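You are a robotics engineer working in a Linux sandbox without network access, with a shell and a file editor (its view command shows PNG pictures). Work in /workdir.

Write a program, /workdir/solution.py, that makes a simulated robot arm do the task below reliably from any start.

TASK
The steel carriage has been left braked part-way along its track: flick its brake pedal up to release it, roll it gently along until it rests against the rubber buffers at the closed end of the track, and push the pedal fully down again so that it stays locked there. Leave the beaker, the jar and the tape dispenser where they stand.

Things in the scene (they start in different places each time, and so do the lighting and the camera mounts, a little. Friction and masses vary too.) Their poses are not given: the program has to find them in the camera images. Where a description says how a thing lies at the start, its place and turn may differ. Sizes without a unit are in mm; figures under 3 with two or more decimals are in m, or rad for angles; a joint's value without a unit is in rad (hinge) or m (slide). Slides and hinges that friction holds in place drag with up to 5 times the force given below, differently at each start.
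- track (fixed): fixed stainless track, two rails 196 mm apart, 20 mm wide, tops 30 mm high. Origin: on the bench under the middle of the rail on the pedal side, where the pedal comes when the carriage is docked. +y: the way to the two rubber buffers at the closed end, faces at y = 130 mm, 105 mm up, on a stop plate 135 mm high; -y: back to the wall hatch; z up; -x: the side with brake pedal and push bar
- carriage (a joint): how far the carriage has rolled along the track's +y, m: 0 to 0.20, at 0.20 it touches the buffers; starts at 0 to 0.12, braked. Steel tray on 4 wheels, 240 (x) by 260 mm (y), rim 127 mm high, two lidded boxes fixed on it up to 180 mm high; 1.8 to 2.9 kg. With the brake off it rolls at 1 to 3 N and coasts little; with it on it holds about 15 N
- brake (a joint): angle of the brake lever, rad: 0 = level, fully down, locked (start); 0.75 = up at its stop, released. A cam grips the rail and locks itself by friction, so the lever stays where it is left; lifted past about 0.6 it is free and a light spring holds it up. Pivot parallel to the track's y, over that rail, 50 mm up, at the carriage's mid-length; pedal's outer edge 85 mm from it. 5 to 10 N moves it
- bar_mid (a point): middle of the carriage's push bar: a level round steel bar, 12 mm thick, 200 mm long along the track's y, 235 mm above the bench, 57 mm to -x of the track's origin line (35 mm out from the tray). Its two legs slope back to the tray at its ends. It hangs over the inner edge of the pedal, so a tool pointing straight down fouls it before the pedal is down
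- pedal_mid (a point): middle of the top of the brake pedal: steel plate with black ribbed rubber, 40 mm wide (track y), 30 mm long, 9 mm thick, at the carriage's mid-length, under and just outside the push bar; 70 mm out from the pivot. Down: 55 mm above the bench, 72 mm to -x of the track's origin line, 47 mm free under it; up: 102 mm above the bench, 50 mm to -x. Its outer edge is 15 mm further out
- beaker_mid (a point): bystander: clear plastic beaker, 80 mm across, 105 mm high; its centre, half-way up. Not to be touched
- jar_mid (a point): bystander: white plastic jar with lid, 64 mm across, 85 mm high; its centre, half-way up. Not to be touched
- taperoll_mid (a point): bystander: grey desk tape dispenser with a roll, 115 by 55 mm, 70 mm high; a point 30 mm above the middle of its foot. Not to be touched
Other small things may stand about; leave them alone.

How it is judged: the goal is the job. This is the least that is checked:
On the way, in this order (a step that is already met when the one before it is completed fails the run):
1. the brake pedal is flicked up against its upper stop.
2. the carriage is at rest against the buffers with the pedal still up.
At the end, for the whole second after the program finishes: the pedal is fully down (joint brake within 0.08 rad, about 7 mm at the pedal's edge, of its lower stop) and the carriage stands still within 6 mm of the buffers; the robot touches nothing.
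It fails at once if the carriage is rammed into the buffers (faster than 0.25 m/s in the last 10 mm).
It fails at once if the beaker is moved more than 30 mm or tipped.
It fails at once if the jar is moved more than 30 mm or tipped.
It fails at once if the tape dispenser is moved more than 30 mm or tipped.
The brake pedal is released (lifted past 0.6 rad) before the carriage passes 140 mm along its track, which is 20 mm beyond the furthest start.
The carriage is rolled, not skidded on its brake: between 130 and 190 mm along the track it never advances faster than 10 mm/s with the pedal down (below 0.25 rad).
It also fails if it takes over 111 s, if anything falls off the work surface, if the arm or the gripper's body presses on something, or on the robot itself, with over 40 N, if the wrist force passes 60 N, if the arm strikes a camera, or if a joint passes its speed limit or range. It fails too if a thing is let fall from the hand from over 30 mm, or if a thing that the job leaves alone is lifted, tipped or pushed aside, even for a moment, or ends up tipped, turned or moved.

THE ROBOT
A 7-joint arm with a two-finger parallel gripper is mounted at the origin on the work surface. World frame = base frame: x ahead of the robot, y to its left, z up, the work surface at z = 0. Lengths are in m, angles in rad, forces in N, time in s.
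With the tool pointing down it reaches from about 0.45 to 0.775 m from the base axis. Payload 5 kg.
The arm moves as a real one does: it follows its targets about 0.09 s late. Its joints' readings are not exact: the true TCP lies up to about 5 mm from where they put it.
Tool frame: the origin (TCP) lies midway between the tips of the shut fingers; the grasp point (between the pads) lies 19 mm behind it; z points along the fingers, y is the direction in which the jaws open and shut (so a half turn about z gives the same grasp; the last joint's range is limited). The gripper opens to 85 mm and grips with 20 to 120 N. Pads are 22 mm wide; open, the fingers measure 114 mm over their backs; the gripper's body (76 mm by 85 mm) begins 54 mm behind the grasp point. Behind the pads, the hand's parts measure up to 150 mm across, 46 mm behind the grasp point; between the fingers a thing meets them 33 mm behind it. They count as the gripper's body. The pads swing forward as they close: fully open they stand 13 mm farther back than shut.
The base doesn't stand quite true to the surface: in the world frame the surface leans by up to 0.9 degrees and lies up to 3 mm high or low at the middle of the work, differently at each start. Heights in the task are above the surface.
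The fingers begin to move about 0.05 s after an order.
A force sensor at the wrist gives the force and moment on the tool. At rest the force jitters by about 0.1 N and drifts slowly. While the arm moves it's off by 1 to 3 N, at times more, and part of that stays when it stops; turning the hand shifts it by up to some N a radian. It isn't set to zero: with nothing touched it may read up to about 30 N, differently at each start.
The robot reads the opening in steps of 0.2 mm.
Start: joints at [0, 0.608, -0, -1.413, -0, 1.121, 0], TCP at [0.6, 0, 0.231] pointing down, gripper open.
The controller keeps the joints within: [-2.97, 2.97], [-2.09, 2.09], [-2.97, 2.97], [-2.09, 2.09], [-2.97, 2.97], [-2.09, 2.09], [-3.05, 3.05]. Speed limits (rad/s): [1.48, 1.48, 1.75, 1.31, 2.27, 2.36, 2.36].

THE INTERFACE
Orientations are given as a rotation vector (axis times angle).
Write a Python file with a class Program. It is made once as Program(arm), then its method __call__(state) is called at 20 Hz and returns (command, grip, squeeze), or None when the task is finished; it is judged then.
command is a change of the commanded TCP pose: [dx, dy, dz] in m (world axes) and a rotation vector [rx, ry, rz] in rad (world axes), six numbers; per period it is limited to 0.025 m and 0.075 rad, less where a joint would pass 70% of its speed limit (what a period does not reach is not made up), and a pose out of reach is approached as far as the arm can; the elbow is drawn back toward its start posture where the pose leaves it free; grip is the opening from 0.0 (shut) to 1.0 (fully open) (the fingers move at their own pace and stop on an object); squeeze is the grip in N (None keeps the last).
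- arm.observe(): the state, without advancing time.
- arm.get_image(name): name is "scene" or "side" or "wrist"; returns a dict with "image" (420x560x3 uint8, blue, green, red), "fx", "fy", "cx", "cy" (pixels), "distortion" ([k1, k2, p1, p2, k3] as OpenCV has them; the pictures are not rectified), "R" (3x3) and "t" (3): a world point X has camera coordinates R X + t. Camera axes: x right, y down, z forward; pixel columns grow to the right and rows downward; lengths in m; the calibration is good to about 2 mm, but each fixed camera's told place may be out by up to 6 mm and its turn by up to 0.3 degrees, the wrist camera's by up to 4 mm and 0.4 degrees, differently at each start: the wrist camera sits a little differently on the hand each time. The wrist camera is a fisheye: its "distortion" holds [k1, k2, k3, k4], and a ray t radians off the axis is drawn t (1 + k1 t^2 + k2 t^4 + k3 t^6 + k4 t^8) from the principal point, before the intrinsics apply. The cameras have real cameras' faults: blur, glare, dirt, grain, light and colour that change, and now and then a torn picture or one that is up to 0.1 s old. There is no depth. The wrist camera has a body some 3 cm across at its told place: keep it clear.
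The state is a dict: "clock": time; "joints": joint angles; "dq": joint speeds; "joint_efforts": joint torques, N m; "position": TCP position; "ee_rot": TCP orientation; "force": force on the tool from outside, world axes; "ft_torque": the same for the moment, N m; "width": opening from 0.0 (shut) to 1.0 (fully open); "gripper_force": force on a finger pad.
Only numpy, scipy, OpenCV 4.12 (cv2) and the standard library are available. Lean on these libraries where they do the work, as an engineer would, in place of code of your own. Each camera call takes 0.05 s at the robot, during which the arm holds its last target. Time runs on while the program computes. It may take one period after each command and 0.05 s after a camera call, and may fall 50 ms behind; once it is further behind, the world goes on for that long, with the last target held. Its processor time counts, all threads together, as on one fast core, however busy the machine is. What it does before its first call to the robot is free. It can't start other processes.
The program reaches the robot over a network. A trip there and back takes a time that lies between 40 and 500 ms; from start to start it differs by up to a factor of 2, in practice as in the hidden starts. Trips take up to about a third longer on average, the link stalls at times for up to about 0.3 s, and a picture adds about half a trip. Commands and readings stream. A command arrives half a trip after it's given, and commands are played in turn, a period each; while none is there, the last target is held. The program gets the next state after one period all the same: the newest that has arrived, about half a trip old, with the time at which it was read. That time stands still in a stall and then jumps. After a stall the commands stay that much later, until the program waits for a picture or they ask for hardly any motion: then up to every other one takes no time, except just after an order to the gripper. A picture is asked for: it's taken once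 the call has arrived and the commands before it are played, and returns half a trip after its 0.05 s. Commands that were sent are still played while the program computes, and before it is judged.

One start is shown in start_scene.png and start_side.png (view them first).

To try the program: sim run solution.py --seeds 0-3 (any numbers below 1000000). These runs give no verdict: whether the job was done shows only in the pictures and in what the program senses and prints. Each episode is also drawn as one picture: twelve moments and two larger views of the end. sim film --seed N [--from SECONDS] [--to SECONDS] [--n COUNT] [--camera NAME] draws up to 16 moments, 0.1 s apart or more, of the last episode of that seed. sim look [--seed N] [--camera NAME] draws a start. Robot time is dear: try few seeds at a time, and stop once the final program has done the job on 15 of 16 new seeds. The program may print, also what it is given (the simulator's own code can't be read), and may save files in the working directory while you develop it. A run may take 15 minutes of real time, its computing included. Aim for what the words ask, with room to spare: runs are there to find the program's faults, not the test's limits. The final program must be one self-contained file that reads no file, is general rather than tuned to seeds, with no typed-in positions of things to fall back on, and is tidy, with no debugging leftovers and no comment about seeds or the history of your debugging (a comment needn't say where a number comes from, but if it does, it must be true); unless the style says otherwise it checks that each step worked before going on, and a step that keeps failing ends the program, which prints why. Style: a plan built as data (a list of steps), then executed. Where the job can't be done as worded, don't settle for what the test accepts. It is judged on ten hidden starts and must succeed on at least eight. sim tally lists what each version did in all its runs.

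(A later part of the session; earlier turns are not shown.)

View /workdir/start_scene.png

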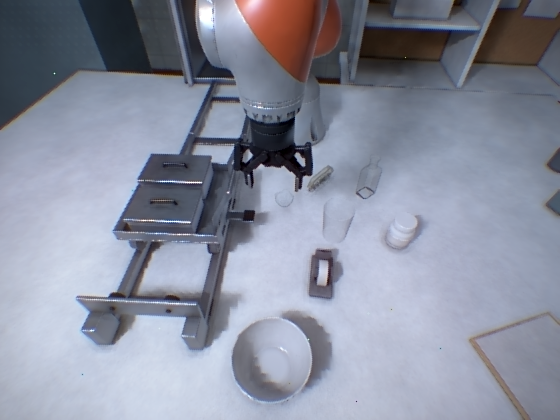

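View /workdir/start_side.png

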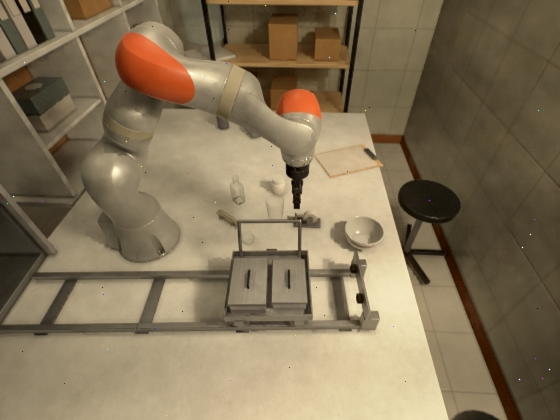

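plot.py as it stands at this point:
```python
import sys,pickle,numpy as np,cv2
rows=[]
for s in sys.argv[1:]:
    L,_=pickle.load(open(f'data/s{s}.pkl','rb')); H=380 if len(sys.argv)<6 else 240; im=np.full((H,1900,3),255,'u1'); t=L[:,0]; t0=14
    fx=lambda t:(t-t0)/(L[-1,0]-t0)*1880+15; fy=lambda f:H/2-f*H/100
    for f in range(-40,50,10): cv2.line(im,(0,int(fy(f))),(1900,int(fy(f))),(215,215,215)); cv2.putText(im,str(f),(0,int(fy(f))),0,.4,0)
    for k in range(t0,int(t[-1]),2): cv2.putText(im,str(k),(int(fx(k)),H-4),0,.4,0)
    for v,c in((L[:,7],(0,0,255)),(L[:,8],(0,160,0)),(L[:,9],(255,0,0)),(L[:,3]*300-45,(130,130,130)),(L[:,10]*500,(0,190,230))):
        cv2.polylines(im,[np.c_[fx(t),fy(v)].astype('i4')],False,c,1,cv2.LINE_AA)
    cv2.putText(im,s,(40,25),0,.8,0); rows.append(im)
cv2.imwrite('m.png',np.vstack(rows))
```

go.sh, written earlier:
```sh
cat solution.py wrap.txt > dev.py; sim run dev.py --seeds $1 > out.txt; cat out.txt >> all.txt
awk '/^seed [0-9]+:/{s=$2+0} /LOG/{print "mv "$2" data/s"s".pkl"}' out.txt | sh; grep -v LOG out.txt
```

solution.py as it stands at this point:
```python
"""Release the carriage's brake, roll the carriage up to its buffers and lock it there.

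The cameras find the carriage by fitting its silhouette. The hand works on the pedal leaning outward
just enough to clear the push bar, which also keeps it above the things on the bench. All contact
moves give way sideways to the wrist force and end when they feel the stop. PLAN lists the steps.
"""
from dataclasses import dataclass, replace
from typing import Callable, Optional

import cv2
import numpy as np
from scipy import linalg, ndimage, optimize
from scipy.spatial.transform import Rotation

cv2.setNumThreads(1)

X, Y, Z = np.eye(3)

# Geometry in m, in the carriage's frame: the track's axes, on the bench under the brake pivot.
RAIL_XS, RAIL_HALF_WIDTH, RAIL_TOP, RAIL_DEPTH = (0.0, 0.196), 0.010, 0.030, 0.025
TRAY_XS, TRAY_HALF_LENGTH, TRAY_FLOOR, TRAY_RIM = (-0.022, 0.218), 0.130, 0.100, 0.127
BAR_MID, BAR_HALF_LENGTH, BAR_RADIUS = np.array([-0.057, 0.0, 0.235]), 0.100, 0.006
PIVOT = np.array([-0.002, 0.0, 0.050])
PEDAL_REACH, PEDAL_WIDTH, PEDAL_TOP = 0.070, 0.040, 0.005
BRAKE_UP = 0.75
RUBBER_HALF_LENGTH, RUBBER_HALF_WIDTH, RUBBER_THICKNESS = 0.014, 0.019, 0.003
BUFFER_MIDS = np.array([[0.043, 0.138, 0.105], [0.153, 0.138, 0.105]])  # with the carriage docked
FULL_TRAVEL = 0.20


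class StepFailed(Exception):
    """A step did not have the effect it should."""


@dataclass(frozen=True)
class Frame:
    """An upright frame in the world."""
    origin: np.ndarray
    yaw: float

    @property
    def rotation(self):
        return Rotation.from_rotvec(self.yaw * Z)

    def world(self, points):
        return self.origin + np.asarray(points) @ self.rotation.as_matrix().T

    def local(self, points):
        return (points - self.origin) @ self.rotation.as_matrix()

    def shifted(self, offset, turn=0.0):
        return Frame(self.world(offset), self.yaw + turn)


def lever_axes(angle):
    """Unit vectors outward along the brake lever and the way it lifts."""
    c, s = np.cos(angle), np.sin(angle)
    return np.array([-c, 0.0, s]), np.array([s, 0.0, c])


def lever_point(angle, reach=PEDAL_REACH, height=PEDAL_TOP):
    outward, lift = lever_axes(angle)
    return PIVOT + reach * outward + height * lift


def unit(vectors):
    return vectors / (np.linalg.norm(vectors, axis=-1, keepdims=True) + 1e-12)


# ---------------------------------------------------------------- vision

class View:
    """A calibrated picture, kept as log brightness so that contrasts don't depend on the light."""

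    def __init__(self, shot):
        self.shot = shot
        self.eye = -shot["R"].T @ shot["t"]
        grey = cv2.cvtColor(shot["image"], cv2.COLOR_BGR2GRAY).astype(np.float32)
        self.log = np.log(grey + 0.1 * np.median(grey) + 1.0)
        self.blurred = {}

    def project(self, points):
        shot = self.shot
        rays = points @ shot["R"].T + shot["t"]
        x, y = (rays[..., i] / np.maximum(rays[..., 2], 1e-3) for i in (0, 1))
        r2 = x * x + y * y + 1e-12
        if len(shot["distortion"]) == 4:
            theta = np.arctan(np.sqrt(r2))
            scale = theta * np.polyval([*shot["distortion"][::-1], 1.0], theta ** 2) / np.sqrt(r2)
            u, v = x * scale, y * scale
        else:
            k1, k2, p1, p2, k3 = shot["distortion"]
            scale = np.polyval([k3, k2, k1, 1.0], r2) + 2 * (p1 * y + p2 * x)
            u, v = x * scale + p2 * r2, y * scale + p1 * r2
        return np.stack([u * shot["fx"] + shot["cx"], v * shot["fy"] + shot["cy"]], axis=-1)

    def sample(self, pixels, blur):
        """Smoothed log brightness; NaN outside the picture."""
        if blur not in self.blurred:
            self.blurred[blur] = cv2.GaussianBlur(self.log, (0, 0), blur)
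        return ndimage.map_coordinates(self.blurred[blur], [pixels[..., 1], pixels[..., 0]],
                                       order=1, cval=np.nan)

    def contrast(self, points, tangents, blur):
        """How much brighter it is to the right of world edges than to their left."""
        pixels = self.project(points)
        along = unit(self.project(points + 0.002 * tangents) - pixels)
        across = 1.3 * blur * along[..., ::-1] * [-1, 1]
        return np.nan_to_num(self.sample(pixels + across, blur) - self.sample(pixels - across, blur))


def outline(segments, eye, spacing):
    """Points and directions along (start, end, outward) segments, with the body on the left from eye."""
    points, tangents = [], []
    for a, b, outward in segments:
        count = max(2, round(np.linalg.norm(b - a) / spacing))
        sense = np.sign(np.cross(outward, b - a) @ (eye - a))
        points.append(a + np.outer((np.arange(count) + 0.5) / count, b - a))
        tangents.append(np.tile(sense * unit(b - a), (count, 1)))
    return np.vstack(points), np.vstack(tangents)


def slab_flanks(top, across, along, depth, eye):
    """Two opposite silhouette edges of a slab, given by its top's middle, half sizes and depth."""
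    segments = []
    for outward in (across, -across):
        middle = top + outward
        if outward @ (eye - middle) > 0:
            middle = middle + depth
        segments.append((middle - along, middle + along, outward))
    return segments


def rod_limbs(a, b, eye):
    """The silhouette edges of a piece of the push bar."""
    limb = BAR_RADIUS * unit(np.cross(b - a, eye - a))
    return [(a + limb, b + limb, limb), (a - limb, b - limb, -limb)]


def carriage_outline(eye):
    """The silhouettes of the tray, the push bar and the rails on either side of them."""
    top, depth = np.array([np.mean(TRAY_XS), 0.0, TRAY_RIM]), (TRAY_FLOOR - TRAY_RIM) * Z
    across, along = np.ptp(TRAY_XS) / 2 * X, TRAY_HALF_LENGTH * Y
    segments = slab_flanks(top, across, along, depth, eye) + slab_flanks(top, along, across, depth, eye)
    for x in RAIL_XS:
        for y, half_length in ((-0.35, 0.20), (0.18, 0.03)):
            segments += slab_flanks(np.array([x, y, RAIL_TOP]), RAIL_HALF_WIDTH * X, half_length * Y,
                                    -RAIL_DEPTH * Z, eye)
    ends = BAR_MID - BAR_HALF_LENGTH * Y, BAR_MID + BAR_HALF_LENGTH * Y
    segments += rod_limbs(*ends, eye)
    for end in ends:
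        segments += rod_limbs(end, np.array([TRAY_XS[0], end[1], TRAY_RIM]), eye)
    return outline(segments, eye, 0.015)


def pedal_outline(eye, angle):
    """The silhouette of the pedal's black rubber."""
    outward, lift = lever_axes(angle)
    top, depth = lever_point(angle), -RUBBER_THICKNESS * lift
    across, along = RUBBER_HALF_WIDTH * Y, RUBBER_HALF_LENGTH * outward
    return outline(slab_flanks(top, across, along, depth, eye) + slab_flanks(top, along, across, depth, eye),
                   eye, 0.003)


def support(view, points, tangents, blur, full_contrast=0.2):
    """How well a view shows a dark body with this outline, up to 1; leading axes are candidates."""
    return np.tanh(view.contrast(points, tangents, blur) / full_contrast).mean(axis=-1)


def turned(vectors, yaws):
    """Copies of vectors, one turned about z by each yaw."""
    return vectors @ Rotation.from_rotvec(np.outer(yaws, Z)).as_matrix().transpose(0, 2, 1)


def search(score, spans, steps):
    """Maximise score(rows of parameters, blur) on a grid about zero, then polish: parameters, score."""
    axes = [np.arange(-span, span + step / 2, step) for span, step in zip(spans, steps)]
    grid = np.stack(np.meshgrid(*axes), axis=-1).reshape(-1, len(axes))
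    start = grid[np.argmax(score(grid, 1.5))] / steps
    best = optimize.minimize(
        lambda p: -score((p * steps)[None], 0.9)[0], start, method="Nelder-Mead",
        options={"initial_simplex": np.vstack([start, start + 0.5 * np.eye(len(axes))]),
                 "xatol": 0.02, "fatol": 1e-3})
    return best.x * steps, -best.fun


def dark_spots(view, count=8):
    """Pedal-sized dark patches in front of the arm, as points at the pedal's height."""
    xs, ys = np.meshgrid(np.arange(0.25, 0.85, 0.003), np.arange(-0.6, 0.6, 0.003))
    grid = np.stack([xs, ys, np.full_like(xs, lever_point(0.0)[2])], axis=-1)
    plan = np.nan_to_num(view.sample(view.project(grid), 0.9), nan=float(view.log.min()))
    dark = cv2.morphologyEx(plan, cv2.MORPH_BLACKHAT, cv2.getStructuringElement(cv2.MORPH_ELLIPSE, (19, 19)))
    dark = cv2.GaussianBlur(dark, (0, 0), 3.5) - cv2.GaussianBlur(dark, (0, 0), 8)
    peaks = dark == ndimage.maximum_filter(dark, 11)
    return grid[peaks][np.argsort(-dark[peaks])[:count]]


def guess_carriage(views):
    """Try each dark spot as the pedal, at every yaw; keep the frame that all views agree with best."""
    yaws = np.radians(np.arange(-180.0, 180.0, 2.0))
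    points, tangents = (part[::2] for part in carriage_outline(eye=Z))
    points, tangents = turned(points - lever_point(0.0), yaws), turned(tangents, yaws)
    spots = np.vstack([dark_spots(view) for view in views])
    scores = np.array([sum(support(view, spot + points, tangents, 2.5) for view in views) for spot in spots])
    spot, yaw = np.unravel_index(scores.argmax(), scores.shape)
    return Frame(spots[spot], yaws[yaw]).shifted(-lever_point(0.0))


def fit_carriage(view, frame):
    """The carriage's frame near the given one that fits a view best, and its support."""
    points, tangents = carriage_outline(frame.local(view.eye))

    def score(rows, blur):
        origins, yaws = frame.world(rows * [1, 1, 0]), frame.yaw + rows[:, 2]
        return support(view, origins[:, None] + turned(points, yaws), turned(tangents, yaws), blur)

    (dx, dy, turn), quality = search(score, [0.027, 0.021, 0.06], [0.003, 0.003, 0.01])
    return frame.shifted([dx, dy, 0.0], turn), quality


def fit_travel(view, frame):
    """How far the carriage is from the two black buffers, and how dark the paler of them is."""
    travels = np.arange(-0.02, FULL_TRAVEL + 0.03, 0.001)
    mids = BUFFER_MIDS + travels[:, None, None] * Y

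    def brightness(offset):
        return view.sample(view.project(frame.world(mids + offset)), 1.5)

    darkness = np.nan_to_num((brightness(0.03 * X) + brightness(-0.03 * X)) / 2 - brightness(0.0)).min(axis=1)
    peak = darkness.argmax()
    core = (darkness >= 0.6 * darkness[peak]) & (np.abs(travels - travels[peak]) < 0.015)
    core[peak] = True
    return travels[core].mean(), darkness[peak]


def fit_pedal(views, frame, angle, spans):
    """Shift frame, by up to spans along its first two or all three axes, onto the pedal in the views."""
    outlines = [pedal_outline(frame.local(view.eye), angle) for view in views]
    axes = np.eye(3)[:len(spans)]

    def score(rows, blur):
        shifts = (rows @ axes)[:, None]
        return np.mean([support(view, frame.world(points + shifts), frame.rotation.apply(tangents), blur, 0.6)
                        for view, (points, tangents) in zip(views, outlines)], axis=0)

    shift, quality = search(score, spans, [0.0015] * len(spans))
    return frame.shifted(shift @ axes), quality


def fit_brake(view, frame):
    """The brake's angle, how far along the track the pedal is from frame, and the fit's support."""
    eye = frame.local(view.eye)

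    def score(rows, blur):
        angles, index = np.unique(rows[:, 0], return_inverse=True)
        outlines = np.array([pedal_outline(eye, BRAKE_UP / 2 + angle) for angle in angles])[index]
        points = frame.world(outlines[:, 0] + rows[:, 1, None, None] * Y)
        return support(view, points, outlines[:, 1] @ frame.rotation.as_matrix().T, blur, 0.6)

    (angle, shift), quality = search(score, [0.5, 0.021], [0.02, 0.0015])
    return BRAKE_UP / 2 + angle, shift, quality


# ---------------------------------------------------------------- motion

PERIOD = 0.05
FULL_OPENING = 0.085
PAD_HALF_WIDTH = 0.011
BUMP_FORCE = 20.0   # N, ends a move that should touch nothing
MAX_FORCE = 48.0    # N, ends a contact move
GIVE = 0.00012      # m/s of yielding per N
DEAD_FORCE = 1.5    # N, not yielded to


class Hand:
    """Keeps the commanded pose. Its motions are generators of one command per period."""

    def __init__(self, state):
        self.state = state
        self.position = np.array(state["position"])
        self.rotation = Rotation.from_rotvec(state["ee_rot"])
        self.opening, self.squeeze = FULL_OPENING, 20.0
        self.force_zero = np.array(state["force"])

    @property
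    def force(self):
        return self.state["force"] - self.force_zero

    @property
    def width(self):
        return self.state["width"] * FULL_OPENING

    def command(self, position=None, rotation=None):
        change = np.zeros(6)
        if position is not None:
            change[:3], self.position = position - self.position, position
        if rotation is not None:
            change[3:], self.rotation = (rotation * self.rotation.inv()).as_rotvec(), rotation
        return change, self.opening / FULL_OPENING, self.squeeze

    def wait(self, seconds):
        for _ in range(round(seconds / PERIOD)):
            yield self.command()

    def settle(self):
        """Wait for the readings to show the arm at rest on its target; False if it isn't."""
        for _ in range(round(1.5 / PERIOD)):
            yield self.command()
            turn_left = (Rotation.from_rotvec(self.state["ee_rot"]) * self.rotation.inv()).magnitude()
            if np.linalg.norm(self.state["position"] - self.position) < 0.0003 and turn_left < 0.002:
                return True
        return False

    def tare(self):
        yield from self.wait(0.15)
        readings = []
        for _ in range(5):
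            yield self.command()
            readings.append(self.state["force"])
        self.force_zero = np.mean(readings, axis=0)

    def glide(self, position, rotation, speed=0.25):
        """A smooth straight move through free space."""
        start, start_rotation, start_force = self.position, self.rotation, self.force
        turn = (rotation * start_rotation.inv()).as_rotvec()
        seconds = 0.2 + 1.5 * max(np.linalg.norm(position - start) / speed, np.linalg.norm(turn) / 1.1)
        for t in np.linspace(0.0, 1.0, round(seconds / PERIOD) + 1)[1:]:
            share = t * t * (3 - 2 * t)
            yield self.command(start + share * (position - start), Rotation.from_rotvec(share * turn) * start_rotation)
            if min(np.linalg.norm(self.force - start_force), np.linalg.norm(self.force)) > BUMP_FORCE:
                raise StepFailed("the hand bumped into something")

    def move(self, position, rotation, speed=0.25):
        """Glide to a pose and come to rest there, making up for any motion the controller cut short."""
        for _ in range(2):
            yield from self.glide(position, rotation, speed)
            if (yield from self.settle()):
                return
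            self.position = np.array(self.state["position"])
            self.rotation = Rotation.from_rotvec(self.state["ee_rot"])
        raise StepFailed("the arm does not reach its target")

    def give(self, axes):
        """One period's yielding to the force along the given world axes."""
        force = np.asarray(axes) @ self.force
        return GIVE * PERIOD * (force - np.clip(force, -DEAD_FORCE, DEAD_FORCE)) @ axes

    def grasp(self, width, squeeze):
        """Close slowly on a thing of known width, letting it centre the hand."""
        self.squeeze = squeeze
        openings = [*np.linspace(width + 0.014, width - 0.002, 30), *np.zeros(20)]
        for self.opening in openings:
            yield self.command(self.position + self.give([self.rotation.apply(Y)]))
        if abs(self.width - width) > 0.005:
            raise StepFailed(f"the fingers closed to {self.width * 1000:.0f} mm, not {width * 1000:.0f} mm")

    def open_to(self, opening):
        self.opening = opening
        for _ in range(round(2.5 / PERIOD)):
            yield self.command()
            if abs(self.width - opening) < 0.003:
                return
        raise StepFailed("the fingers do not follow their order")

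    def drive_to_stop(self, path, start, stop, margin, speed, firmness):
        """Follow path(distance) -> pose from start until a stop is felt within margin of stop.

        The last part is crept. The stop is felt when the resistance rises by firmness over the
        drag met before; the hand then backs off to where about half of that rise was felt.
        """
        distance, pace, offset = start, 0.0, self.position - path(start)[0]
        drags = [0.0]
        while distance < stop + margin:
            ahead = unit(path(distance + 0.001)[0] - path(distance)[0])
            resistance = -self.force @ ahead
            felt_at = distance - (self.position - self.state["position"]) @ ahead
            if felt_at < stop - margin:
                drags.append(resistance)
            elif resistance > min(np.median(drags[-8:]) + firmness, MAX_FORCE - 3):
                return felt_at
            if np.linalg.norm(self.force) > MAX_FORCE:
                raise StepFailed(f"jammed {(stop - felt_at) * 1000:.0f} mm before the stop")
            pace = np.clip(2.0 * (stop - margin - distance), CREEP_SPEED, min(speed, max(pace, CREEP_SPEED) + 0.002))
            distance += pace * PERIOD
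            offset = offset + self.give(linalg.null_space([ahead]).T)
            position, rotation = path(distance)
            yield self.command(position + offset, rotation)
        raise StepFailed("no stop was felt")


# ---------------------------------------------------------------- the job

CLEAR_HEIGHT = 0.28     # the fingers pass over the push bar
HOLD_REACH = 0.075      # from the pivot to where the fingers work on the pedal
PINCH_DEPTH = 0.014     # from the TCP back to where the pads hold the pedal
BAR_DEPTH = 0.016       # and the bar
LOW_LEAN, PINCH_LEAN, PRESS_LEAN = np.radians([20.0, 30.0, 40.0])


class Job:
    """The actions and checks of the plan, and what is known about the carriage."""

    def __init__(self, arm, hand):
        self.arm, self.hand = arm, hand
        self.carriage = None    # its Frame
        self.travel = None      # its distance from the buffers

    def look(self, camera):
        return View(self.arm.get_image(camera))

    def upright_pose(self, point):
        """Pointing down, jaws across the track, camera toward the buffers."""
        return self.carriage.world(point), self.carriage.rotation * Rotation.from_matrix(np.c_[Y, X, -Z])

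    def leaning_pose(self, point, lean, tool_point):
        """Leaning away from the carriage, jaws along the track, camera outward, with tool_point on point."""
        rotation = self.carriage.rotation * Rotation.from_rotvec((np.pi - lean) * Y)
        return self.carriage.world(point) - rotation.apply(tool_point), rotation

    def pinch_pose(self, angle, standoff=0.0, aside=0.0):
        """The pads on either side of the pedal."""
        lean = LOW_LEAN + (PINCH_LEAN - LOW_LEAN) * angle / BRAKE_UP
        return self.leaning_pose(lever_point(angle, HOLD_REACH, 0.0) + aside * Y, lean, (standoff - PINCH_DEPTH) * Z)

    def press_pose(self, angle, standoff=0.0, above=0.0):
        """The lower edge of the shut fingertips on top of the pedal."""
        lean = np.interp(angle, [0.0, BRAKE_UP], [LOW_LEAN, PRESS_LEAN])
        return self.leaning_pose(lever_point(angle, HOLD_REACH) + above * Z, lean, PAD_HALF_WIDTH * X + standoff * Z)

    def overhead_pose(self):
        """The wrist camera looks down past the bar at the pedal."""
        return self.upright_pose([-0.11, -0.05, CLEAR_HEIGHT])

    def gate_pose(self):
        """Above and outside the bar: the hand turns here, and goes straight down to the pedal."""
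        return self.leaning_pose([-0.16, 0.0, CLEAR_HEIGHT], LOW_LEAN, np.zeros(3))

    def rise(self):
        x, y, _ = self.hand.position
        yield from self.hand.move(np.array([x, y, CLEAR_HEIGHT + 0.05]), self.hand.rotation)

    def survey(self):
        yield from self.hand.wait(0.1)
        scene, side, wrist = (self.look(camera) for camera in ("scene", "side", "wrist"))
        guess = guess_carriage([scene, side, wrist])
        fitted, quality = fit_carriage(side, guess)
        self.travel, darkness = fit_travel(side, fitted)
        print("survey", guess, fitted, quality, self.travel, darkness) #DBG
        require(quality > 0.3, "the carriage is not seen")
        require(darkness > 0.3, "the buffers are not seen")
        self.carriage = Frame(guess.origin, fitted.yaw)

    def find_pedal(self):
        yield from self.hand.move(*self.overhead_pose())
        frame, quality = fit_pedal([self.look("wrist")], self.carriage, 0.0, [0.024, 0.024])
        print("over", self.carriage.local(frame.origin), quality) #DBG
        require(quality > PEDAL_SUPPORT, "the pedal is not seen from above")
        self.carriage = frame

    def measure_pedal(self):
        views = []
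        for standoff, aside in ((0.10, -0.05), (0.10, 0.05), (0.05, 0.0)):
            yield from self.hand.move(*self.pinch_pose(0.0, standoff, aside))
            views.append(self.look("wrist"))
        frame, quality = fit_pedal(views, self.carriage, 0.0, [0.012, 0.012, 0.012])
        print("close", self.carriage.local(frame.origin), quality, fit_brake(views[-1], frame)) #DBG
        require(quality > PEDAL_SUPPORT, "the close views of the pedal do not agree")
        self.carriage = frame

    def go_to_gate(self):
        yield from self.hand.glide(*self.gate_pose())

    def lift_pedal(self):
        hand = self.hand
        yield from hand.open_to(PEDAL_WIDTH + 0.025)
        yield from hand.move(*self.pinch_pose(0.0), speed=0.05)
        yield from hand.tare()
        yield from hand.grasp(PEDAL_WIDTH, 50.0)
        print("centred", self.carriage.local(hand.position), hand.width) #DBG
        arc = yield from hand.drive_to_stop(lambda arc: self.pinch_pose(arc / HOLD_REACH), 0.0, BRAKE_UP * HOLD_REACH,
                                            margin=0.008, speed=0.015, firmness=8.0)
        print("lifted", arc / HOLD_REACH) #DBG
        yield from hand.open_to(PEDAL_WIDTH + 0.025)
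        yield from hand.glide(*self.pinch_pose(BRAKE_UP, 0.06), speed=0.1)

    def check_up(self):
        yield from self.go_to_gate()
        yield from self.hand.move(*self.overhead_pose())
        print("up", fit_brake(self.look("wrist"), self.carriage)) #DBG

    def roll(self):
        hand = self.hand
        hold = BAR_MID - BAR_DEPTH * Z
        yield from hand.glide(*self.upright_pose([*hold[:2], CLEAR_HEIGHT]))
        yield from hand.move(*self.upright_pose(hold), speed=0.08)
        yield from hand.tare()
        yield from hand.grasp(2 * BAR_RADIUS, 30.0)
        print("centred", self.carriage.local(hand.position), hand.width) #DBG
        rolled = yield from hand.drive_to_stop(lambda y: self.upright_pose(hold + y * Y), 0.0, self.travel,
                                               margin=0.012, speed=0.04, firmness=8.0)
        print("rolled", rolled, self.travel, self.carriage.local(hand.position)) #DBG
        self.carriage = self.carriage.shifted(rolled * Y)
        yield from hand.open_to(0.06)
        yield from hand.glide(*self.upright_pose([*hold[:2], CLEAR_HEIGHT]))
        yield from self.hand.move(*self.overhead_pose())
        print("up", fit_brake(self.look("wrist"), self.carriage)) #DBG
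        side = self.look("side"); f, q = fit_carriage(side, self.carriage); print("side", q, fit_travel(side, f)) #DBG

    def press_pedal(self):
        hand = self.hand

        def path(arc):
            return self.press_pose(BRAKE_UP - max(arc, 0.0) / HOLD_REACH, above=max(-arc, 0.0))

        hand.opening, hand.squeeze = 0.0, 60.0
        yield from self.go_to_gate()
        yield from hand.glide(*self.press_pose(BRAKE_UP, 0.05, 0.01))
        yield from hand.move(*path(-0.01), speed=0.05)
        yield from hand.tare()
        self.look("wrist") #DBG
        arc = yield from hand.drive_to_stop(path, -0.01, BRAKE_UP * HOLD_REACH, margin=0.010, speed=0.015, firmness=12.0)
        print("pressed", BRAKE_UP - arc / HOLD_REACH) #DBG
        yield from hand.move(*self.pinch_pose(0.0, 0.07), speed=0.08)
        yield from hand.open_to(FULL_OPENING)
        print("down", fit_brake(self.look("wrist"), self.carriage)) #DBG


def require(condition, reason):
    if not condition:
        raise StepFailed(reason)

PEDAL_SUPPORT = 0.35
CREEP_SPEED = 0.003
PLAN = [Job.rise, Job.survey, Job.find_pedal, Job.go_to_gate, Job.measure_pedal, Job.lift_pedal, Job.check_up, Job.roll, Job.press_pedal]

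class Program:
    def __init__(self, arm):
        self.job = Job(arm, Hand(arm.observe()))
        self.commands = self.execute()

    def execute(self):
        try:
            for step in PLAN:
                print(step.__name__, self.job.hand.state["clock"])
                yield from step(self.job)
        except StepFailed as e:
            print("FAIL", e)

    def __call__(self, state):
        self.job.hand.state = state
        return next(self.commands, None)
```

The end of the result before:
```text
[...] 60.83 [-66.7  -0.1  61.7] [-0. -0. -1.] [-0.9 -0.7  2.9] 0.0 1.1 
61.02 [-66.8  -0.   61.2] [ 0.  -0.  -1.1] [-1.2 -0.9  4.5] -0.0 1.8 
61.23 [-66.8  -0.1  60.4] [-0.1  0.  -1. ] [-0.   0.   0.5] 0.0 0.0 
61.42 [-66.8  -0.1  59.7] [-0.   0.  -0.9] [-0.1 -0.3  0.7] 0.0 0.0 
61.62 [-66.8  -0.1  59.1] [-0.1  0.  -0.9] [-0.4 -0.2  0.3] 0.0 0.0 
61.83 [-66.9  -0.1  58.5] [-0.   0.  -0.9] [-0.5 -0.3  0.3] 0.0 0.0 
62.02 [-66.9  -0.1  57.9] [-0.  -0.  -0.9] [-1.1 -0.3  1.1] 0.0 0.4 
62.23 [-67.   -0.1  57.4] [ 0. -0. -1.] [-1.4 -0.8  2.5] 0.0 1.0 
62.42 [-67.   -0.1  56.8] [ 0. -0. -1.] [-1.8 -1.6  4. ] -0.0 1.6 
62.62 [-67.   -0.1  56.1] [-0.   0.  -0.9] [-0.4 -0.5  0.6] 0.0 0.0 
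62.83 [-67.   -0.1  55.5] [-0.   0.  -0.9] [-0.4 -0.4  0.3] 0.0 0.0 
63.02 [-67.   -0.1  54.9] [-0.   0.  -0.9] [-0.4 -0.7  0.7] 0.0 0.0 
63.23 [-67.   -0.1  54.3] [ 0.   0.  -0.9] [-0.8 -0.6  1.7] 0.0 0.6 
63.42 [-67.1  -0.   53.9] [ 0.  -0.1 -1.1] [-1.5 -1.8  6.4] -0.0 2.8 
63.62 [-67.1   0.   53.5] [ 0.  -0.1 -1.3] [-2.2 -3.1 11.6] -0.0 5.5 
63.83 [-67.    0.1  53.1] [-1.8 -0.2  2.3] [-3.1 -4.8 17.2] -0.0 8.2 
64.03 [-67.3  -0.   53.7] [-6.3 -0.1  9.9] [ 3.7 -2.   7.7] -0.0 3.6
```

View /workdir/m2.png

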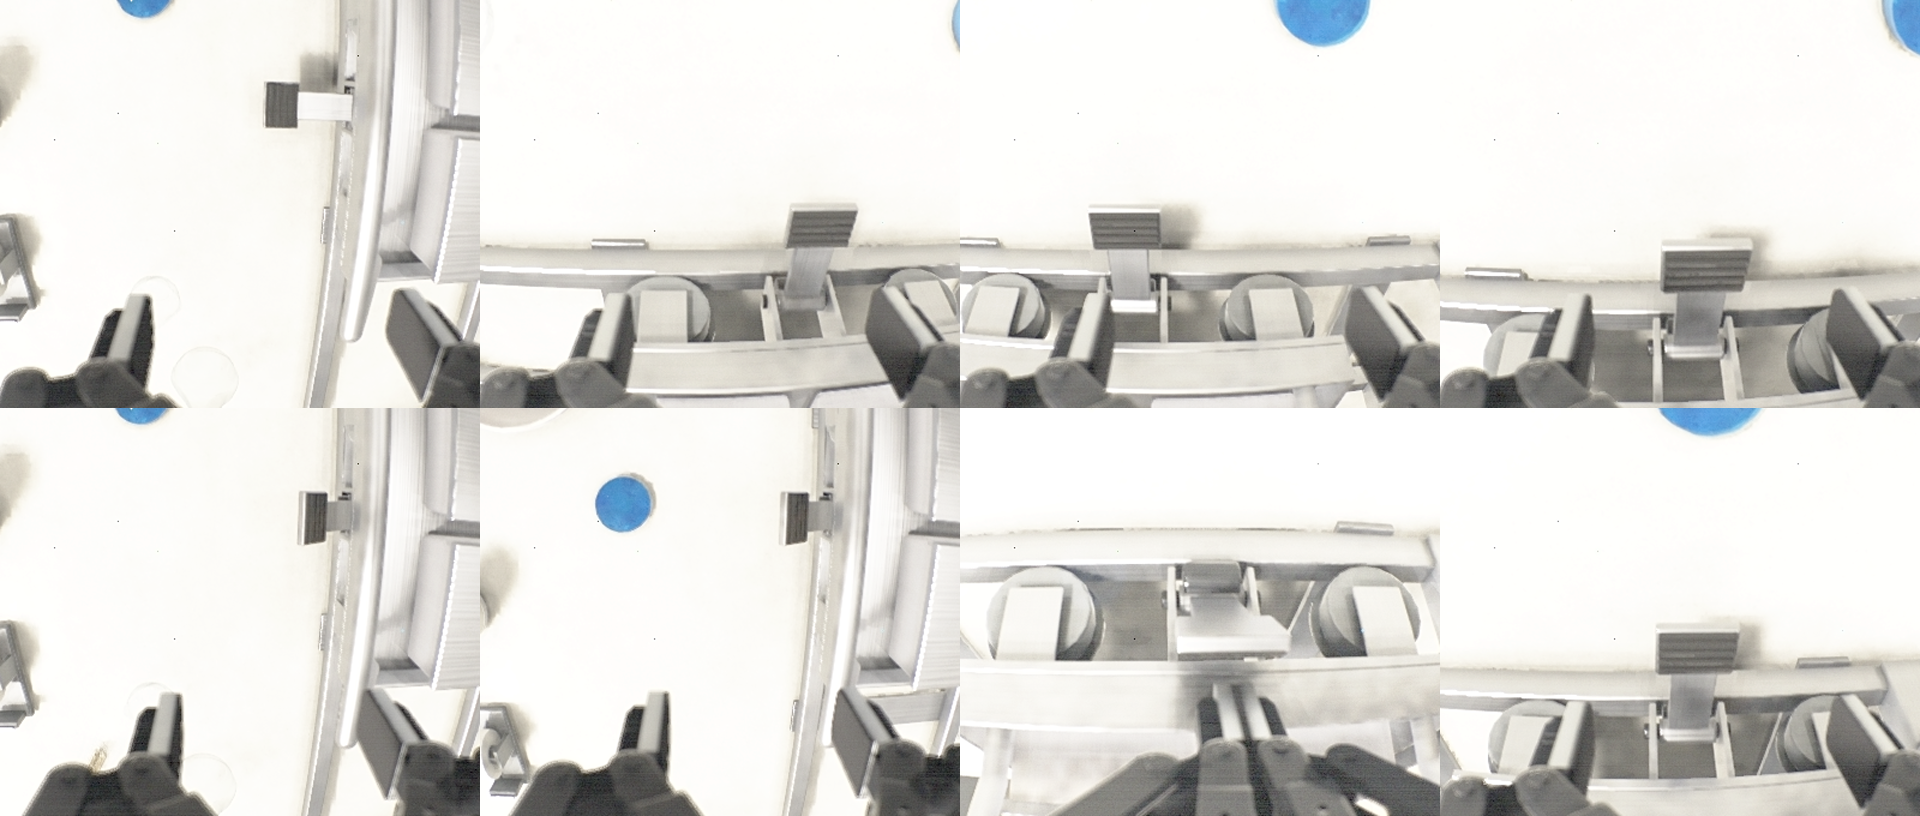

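```bash
cd /workdir; python3 - <<'E'
s=open('solution.py').read()
s=s[:s.index('    def grasp(self')]
s=s.replace("from dataclasses import dataclass, replace","from dataclasses import dataclass")
s=s.replace('''DEAD_FORCE = 1.5    # N, not yielded to
''','''DEAD_FORCE = 1.5    # N, not yielded to
CREEP_SPEED = 0.003
MAX_LEAD = 0.0015   # near a stop, commands run no further ahead of the readings than this
''')
s+='''    def grasp(self, width, squeeze):
        """Close slowly on a thing of known width, pausing to let it centre the hand."""
        jaws = self.rotation.apply(Y)
        self.squeeze = squeeze
        yield from self.open_to(width + 0.014)
        for _ in range(round(8.0 / PERIOD)):
            if abs(self.force @ jaws) < 3.0:
                self.opening -= 0.007 * PERIOD
            if self.opening < width - 0.005:
                break
            yield self.command(self.position + self.give([jaws]))
        self.opening = 0.0
        for _ in range(round(0.5 / PERIOD)):
            yield self.command(self.position + self.give([jaws]))
        require(abs(self.width - width) < 0.005,
                f"the fingers closed to {self.width * 1000:.0f} mm, not {width * 1000:.0f} mm")

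    def open_to(self, opening):
        self.opening = opening
        for _ in range(round(2.5 / PERIOD)):
            yield self.command()
            if abs(self.width - opening) < 0.003:
                return
        raise StepFailed("the fingers do not follow their order")

    def drive_to_stop(self, path, start, stop, margin, speed, firmness):
        """Follow path(distance) -> pose from start, creeping within margin of stop, until it is felt.

        The stop is felt when the resistance exceeds the drag just before it by firmness. The hand
        then takes back the commands that were still on their way, and rests lightly on the stop.
        """
        distance, pace, drag = start, 0.0, 0.0
        offset = self.position - path(start)[0]
        deadline = self.state["clock"] + (stop - start) / speed + 2 * margin / CREEP_SPEED + 8.0
        while True:
            ahead = unit(path(distance + 0.001)[0] - path(distance)[0])
            resistance = -self.force @ ahead
            lead = (self.position - self.state["position"]) @ ahead
            remaining = stop - distance + lead
            if remaining <= margin and resistance > min(drag + firmness, MAX_FORCE - 8.0):
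                break
            if margin < remaining < margin + 0.025:
                drag = max(drag, resistance)
            require(np.linalg.norm(self.force) < MAX_FORCE, f"jammed {remaining * 1000:.0f} mm before the stop")
            require(remaining > -margin and self.state["clock"] < deadline, "no stop was felt")
            pace = max(CREEP_SPEED, min(speed, pace + 0.04 * PERIOD, 2.0 * (stop - margin - distance)))
            if distance < stop - margin or lead < MAX_LEAD:
                distance += pace * PERIOD
            offset = offset + self.give(linalg.null_space([ahead]).T)
            position, rotation = path(distance)
            yield self.command(position + offset, rotation)
        yield self.command(self.position - lead * ahead)
        yield from self.wait(0.7)


# ---------------------------------------------------------------- the job

CLEAR_HEIGHT = 0.28     # the fingers pass over the push bar
HOLD_REACH = 0.076      # from the pivot to where the fingers work on the pedal
PAD_DEPTH = 0.016       # from the TCP back to where the pads hold a thing
LOW_LEAN, PINCH_LEAN, PRESS_LEAN = np.radians([20.0, 30.0, 40.0])
MIN_SUPPORT = 0.25      # a poorer fit counts as not seen
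FACING_AWAY = 0.4       # above this brake angle, the pedal's top is best seen from overhead


class Job:
    """The actions and checks of the plan, and what is known about the carriage."""

    def __init__(self, arm, hand):
        self.arm, self.hand = arm, hand
        self.carriage = None                # its Frame
        self.travel = None                  # its distance from the buffers
        self.brake = 0.0                    # the lever's angle
        self.overhead_bias = np.zeros(3)    # where the overhead view puts it, in its own frame

    # Poses of the hand

    def upright_pose(self, point):
        """Pointing down, jaws across the track, camera toward the buffers."""
        return self.carriage.world(point), self.carriage.rotation * Rotation.from_matrix(np.c_[Y, X, -Z])

    def leaning_pose(self, point, lean, tool_point):
        """Leaning away from the carriage, jaws along the track, camera outward, tool_point on point."""
        rotation = self.carriage.rotation * Rotation.from_rotvec((np.pi - lean) * Y)
        return self.carriage.world(point) - rotation.apply(tool_point), rotation

    def pinch_pose(self, angle, standoff=0.0, aside=0.0):
        """The pads on either side of the pedal."""
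        lean = LOW_LEAN + (PINCH_LEAN - LOW_LEAN) * angle / BRAKE_UP
        return self.leaning_pose(lever_point(angle, HOLD_REACH, 0.0) + aside * Y, lean, (standoff - PAD_DEPTH) * Z)

    def press_pose(self, angle, standoff=0.0, above=0.0):
        """The lower edge of the shut fingertips on top of the pedal."""
        lean = np.interp(angle, [0.0, BRAKE_UP], [LOW_LEAN, PRESS_LEAN])
        return self.leaning_pose(lever_point(angle, HOLD_REACH) + above * Z, lean, PAD_HALF_WIDTH * X + standoff * Z)

    def overhead_pose(self):
        """The wrist camera looks down past the bar at the pedal."""
        return self.upright_pose([-0.11, -0.05, CLEAR_HEIGHT])

    def gate_pose(self):
        """Above and outside the bar, with a free line down to the pedal."""
        return self.leaning_pose([-0.16, 0.0, CLEAR_HEIGHT], LOW_LEAN, np.zeros(3))

    # Helpers

    def look(self, camera):
        return View(self.arm.get_image(camera))

    def carriage_moved(self, offset):
        self.carriage = self.carriage.shifted(offset)
        self.travel -= offset[1]

    def read_pedal(self, pose, frame):
        """Look at the pedal from pose; update the brake's angle and the carriage's place."""
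        yield from self.hand.move(*pose)
        yield from self.hand.open_to(FULL_OPENING)
        fits = [fit_brake(self.look("wrist"), frame) for _ in range(3)]
        angle, shift, quality = np.median(fits, axis=0)
        print("  read", np.array(fits).ravel()) #DBG
        require(quality > MIN_SUPPORT, "the pedal is not seen")
        self.brake = float(np.clip(angle, 0.0, BRAKE_UP))
        self.carriage_moved(shift * Y)

    def read_pedal_overhead(self):
        yield from self.read_pedal(self.overhead_pose(), self.carriage.shifted(self.overhead_bias))

    def read_pedal_close(self):
        yield from self.read_pedal(self.pinch_pose(0.0, standoff=0.07), self.carriage)

    # Actions

    def rise(self):
        x, y, _ = self.hand.position
        yield from self.hand.move(np.array([x, y, CLEAR_HEIGHT + 0.05]), self.hand.rotation)

    def survey(self):
        yield from self.hand.wait(0.1)
        scene, side, wrist, side_again = (self.look(camera) for camera in ("scene", "side", "wrist", "side"))
        guess = guess_carriage([scene, side, wrist])
        yaws, travels = [], []
        for view in (side, side_again):
            frame, quality = fit_carriage(view, guess)
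            travel, darkness = fit_travel(view, frame)
            print("  survey", np.r_[guess.origin[:2], guess.local(frame.origin)[:2], frame.yaw, quality, travel, darkness]) #DBG
            require(quality > MIN_SUPPORT, "the carriage is not seen")
            require(darkness > 0.25, "the buffers are not seen")
            yaws.append(frame.yaw)
            travels.append(travel)
        require(np.ptp(yaws) < 0.02 and np.ptp(travels) < 0.005, "two pictures of the track disagree")
        self.carriage, self.travel = Frame(guess.origin, np.mean(yaws)), np.mean(travels)

    def find_pedal(self):
        yield from self.hand.move(*self.overhead_pose())
        views = [self.look("wrist") for _ in range(2)]
        frame, quality = fit_pedal(views, self.carriage, [0.024, 0.024])
        print("  over", np.r_[self.carriage.local(frame.origin), quality]) #DBG
        require(quality > MIN_SUPPORT, "the pedal is not seen from above")
        self.carriage = frame

    def turn_to_pedal(self):
        yield from self.hand.move(*self.gate_pose())

    def measure_pedal(self):
        views = []
        for standoff, aside in ((0.10, -0.05), (0.10, 0.05), (0.06, 0.0)):
            yield from self.hand.move(*self.pinch_pose(0.0, standoff, aside))
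            views.append(self.look("wrist"))
        frame, quality = fit_pedal(views, self.carriage, [0.012, 0.012, 0.012])
        print("  close", np.r_[self.carriage.local(frame.origin), quality]) #DBG
        require(quality > MIN_SUPPORT, "the close views of the pedal disagree")
        self.carriage, self.overhead_bias = frame, frame.local(self.carriage.origin)

    def lift_pedal(self):
        """Pinch the pedal by its sides and swing it up; it swivels between the pads."""
        hand = self.hand
        hand.opening = PEDAL_WIDTH + 0.025
        yield from hand.glide(*self.pinch_pose(self.brake, standoff=0.04))
        yield from hand.move(*self.pinch_pose(self.brake), speed=0.05)
        yield from hand.tare()
        yield from hand.grasp(PEDAL_WIDTH, squeeze=50.0)
        print("  centred", self.carriage.local(hand.position)) #DBG
        yield from hand.drive_to_stop(lambda arc: self.pinch_pose(arc / HOLD_REACH),
                                      self.brake * HOLD_REACH, BRAKE_UP * HOLD_REACH,
                                      margin=0.008, speed=0.015, firmness=7.0)
        print("  lifted", self.carriage.local(hand.position) - self.carriage.local(self.pinch_pose(BRAKE_UP)[0])) #DBG
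        yield from hand.open_to(PEDAL_WIDTH + 0.025)
        yield from hand.glide(*self.pinch_pose(BRAKE_UP, standoff=0.06))
        yield from hand.glide(*self.gate_pose())

    def roll_carriage(self):
        """Hold the push bar lightly and walk the carriage up to the buffers."""
        hand = self.hand
        hold = BAR_MID + self.overhead_bias / 2 - PAD_DEPTH * Z
        yield from hand.glide(*self.upright_pose([*hold[:2], CLEAR_HEIGHT]))
        yield from hand.move(*self.upright_pose(hold), speed=0.08)
        yield from hand.tare()
        yield from hand.grasp(2 * BAR_RADIUS, squeeze=25.0)
        grasped = self.carriage.local(hand.state["position"])
        print("  bar", grasped - hold) #DBG
        try:
            yield from hand.drive_to_stop(lambda y: self.upright_pose(hold + y * Y), 0.0, self.travel,
                                          margin=0.012, speed=0.04, firmness=8.0)
        finally:
            print("  rolled", self.carriage.local(hand.state["position"]) - grasped - self.travel * Y) #DBG
            self.carriage_moved(self.carriage.local(hand.state["position"]) - grasped)
        self.travel = 0.0
        yield from hand.open_to(0.06)
        yield from hand.glide(*self.upright_pose([*hold[:2], CLEAR_HEIGHT]))

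    def press_pedal(self):
        """Come down on the pedal with shut fingertips and follow its arc to the lower stop."""
        hand = self.hand
        gap = 0.01

        def path(arc):
            return self.press_pose(self.brake - max(arc, 0.0) / HOLD_REACH, above=max(-arc, 0.0))

        hand.opening, hand.squeeze = 0.0, 60.0
        yield from hand.glide(*self.gate_pose())
        yield from hand.glide(*self.press_pose(self.brake, standoff=0.04, above=gap))
        yield from hand.move(*path(-gap), speed=0.05)
        yield from hand.tare()
        yield from hand.drive_to_stop(path, -gap, self.brake * HOLD_REACH, margin=0.011, speed=0.015, firmness=14.0)
        print("  pressed", self.carriage.local(hand.position) - self.carriage.local(self.press_pose(0)[0])) #DBG

    def back_out(self):
        """After a failure: let go, withdraw along the fingers and see how the carriage was left."""
        hand = self.hand
        hand.opening = FULL_OPENING
        yield hand.command(np.array(hand.state["position"]))
        yield from hand.wait(1.0)
        back = hand.rotation.apply(-Z)
        yield from hand.glide(hand.position + back * (CLEAR_HEIGHT - hand.position[2]) / back[2], hand.rotation)
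        yield from self.read_pedal_overhead()
        if self.brake < FACING_AWAY:
            yield from hand.glide(*self.gate_pose())
            yield from self.read_pedal_close()
        yield from hand.glide(*self.gate_pose())

    # Checks

    def check_released(self):
        yield from self.read_pedal_overhead()
        require(self.brake > BRAKE_UP - 0.1, f"the pedal is up by only {self.brake:.2f} rad")

    def check_docked(self):
        yield from self.check_released()
        require(self.travel < 0.004, f"the carriage rolled back {self.travel * 1000:.0f} mm")
        self.travel = 0.0

    def check_locked(self):
        yield from self.read_pedal_close()
        side = self.look("side"); f, q = fit_carriage(side, self.carriage); print("  side", np.r_[q, fit_travel(side, f)]) #DBG
        require(self.brake < 0.06, f"the pedal is still up by {self.brake:.2f} rad")
        require(self.travel < 0.004, f"the carriage is {self.travel * 1000:.0f} mm off the buffers")


@dataclass(frozen=True)
class Step:
    """An action, a further check of its result, and what to do before trying it again."""
    name: str
    action: Callable
    check: Optional[Callable] = None
    recovery: Optional[Callable] = None
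    tries: int = 3


PLAN = [
    Step("raise the hand", Job.rise),
    Step("find the carriage and the buffers", Job.survey, tries=5),
    Step("find the pedal from above", Job.find_pedal),
    Step("turn the hand to the pedal", Job.turn_to_pedal),
    Step("measure the pedal from close by", Job.measure_pedal),
    Step("release the brake", Job.lift_pedal, Job.check_released, Job.back_out, tries=2),
    Step("roll the carriage to the buffers", Job.roll_carriage, Job.check_docked, Job.back_out, tries=2),
    Step("lock the brake", Job.press_pedal, Job.check_locked, Job.back_out, tries=2),
]


class Program:
    def __init__(self, arm):
        self.job = Job(arm, Hand(arm.observe()))
        self.commands = self.execute(PLAN)

    def __call__(self, state):
        self.job.hand.state = state
        return next(self.commands, None)

    def execute(self, plan):
        for step in plan:
            if not (yield from self.attempt(step)):
                print(f"Stopped: could not {step.name}.")
                return
        print("Done: the carriage is locked against the buffers.")

    def attempt(self, step):
        """Run a step until it works or its tries are used up; True if it worked."""
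        for attempt in range(step.tries):
            try:
                for part in (step.recovery if attempt else None, step.action, step.check):
                    if part:
                        yield from part(self.job)
                return True
            except StepFailed as failure:
                print(f"Try {attempt + 1} to {step.name} failed: {failure}.")
        return False
'''
s=s.replace('''    """A step did not have the effect it should."""
''','''    """A step did not have the effect it should."""


def require(condition, reason):
    if not condition:
        raise StepFailed(reason)
''')
s=s.replace("def fit_pedal(views, frame, angle, spans):","def fit_pedal(views, frame, spans):").replace("pedal_outline(frame.local(view.eye), angle) for view","pedal_outline(frame.local(view.eye), 0.0) for view").replace("onto the pedal in the views","onto the level pedal in the views")
open('solution.py','w').write(s)
E
sh go.sh 1-3; sh go.sh 34-35;  python3 plot.py 1 2 3 34 35
```

View /workdir/m.png

```text
seed 1: ran (79.63 s, 1.38 s of it while the program computed)
  peaks (forces smoothed over 0.04 s; joint_speed as a share of its limit): {'wrist_N': 24.63, 'joint_speed': 0.52}
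  printed:
      survey [ 0.5542 -0.1105  0.0154 -0.0126 -1.2621  0.6695  0.1595  1.3146]
      survey [ 0.5542 -0.1105  0.0152 -0.0127 -1.2611  0.6703  0.1595  1.3798]
      over [-0.0057 -0.0156  0.      0.8661]
      close [ 0.0092 -0.003  -0.0027  0.5833]
      centred [-0.0725  0.0026  0.035 ]
      lifted [ 0.0005  0.0036 -0.0001]
      read [0.7635 0.0003 0.791  0.7645 0.0002 0.7942 0.7645 0.0002 0.7919]
      bar [ 0.0009 -0.      0.0001]
      rolled [ 0.0005  0.004  -0.0024]
      read [0.7603 0.0001 0.7667 0.7603 0.0001 0.7638 0.7605 0.0001 0.7661]
      pressed [-0.0003 -0.0002 -0.0035]
      read [-0.0017 -0.001   0.5416 -0.0017 -0.001   0.5362 -0.0022 -0.001   0.5405]
      side [0.5838 0.0045 0.9757]
    Done: the carriage is locked against the buffers.
seed 2: ran (76.99 s, 1.23 s of it while the program computed)
  peaks (forces smoothed over 0.04 s; joint_speed as a share of its limit): {'wrist_N': 23.48, 'joint_speed': 0.49}
  printed:
      survey [ 0.5445 -0.237   0.0106  0.0089 -1.6193  0.6943  0.129   1.2305]
      survey [ 0.5445 -0.237   0.0106  0.0089 -1.6192  0.6942  0.129   1.2306]
      over [ 0.0028 -0.0028  0.      0.771 ]
      close [ 0.0058  0.0021 -0.0051  0.5363]
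      centred [-0.0725 -0.      0.035 ]
      lifted [ 0.0003  0.0001 -0.0022]
      read [0.7558 0.0005 0.6793 0.7573 0.0005 0.6814 0.7573 0.0005 0.6814]
      bar [-0.0004  0.      0.0001]
      rolled [-0.0009 -0.0004 -0.0001]
      read [0.7531 0.0002 0.6943 0.7531 0.0002 0.6939 0.7531 0.0002 0.6947]
      pressed [-0.0003 -0.0001 -0.0041]
      read [ 0.0096 -0.001   0.5131  0.0096 -0.001   0.5129  0.0096 -0.001   0.5125]
      side [0.53   0.007  1.0919]
    Done: the carriage is locked against the buffers.
seed 3: ran (21.76 s, 0.97 s of it while the program computed)
  peaks (forces smoothed over 0.04 s; joint_speed as a share of its limit): {'wrist_N': 1.47, 'joint_speed': 0.39}
  printed:
      survey [ 0.4655 -0.273   0.0146 -0.0001 -1.5202  0.7551  0.1915  1.3099]
      survey [ 0.4655 -0.273   0.0146 -0.0002 -1.5201  0.7519  0.1915  1.3482]
      over [ 0.0003 -0.0041  0.      0.8446]
    Try 1 to measure the pedal from close by failed: the arm does not reach its target.
    Try 2 to measure the pedal from close by failed: the arm does not reach its target.
    Try 3 to measure the pedal from close by failed: the arm does not reach its target.
    Stopped: could not measure the pedal from close by.
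seed 1 drawn, picture: /workdir/pics/film_9_1.png
seed 2 drawn, picture: /workdir/pics/film_9_2.png
seed 3 drawn, picture: /workdir/pics/film_9_3.png
3 run
seed 34: ran (78.34 s, 1.12 s of it while the program computed)
  peaks (forces smoothed over 0.04 s; joint_speed as a share of its limit): {'wrist_N': 24.25, 'joint_speed': 0.48}
  printed:
      survey [ 0.5075 -0.195  -0.0031  0.0002 -1.5233  0.7486  0.142   0.6493]
      survey [ 0.5075 -0.195  -0.0031  0.0002 -1.5233  0.7478  0.142   0.6492]
      over [-0.0073 -0.0045  0.      0.7544]
      close [ 0.0066 -0.0009 -0.0039  0.5472]
      centred [-0.0725  0.001   0.035 ]
      lifted [ 0.0001  0.0012 -0.0008]
      read [ 0.7636 -0.0005  0.4653  0.7642 -0.0007  0.4706  0.7645 -0.0007  0.4712]
      bar [0.0002 0.     0.0001]
      rolled [-0.0011  0.001  -0.0009]
      read [0.7631 0.0003 0.4263 0.763  0.0003 0.4268 0.7628 0.0002 0.4282]
      pressed [-0.0004 -0.0001 -0.0052]
      read [ 0.0079 -0.0014  0.4782  0.0079 -0.0014  0.4774  0.0081 -0.0014  0.4813]
      side [0.5956 0.0065 0.1612]
    Done: the carriage is locked against the buffers.
seed 35: ran (21.4 s, 0.77 s of it while the program computed)
  peaks (forces smoothed over 0.04 s; joint_speed as a share of its limit): {'wrist_N': 1.65, 'joint_speed': 0.48}
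  printed:
      survey [ 0.4515 -0.2029  0.0095 -0.0078 -1.4338  0.6593  0.185   1.2051]
      survey [ 0.4515 -0.2029  0.0095 -0.0078 -1.4339  0.6596  0.185   1.2159]
      over [-0.0072 -0.0084  0.      0.7677]
    Try 1 to measure the pedal from close by failed: the arm does not reach its target.
    Try 2 to measure the pedal from close by failed: the arm does not reach its target.
    Try 3 to measure the pedal from close by failed: the arm does not reach its target.
    Stopped: could not measure the pedal from close by.
seed 34 drawn, picture: /workdir/pics/film_11_34.png
seed 35 drawn, picture: /workdir/pics/film_11_35.png
2 run
```

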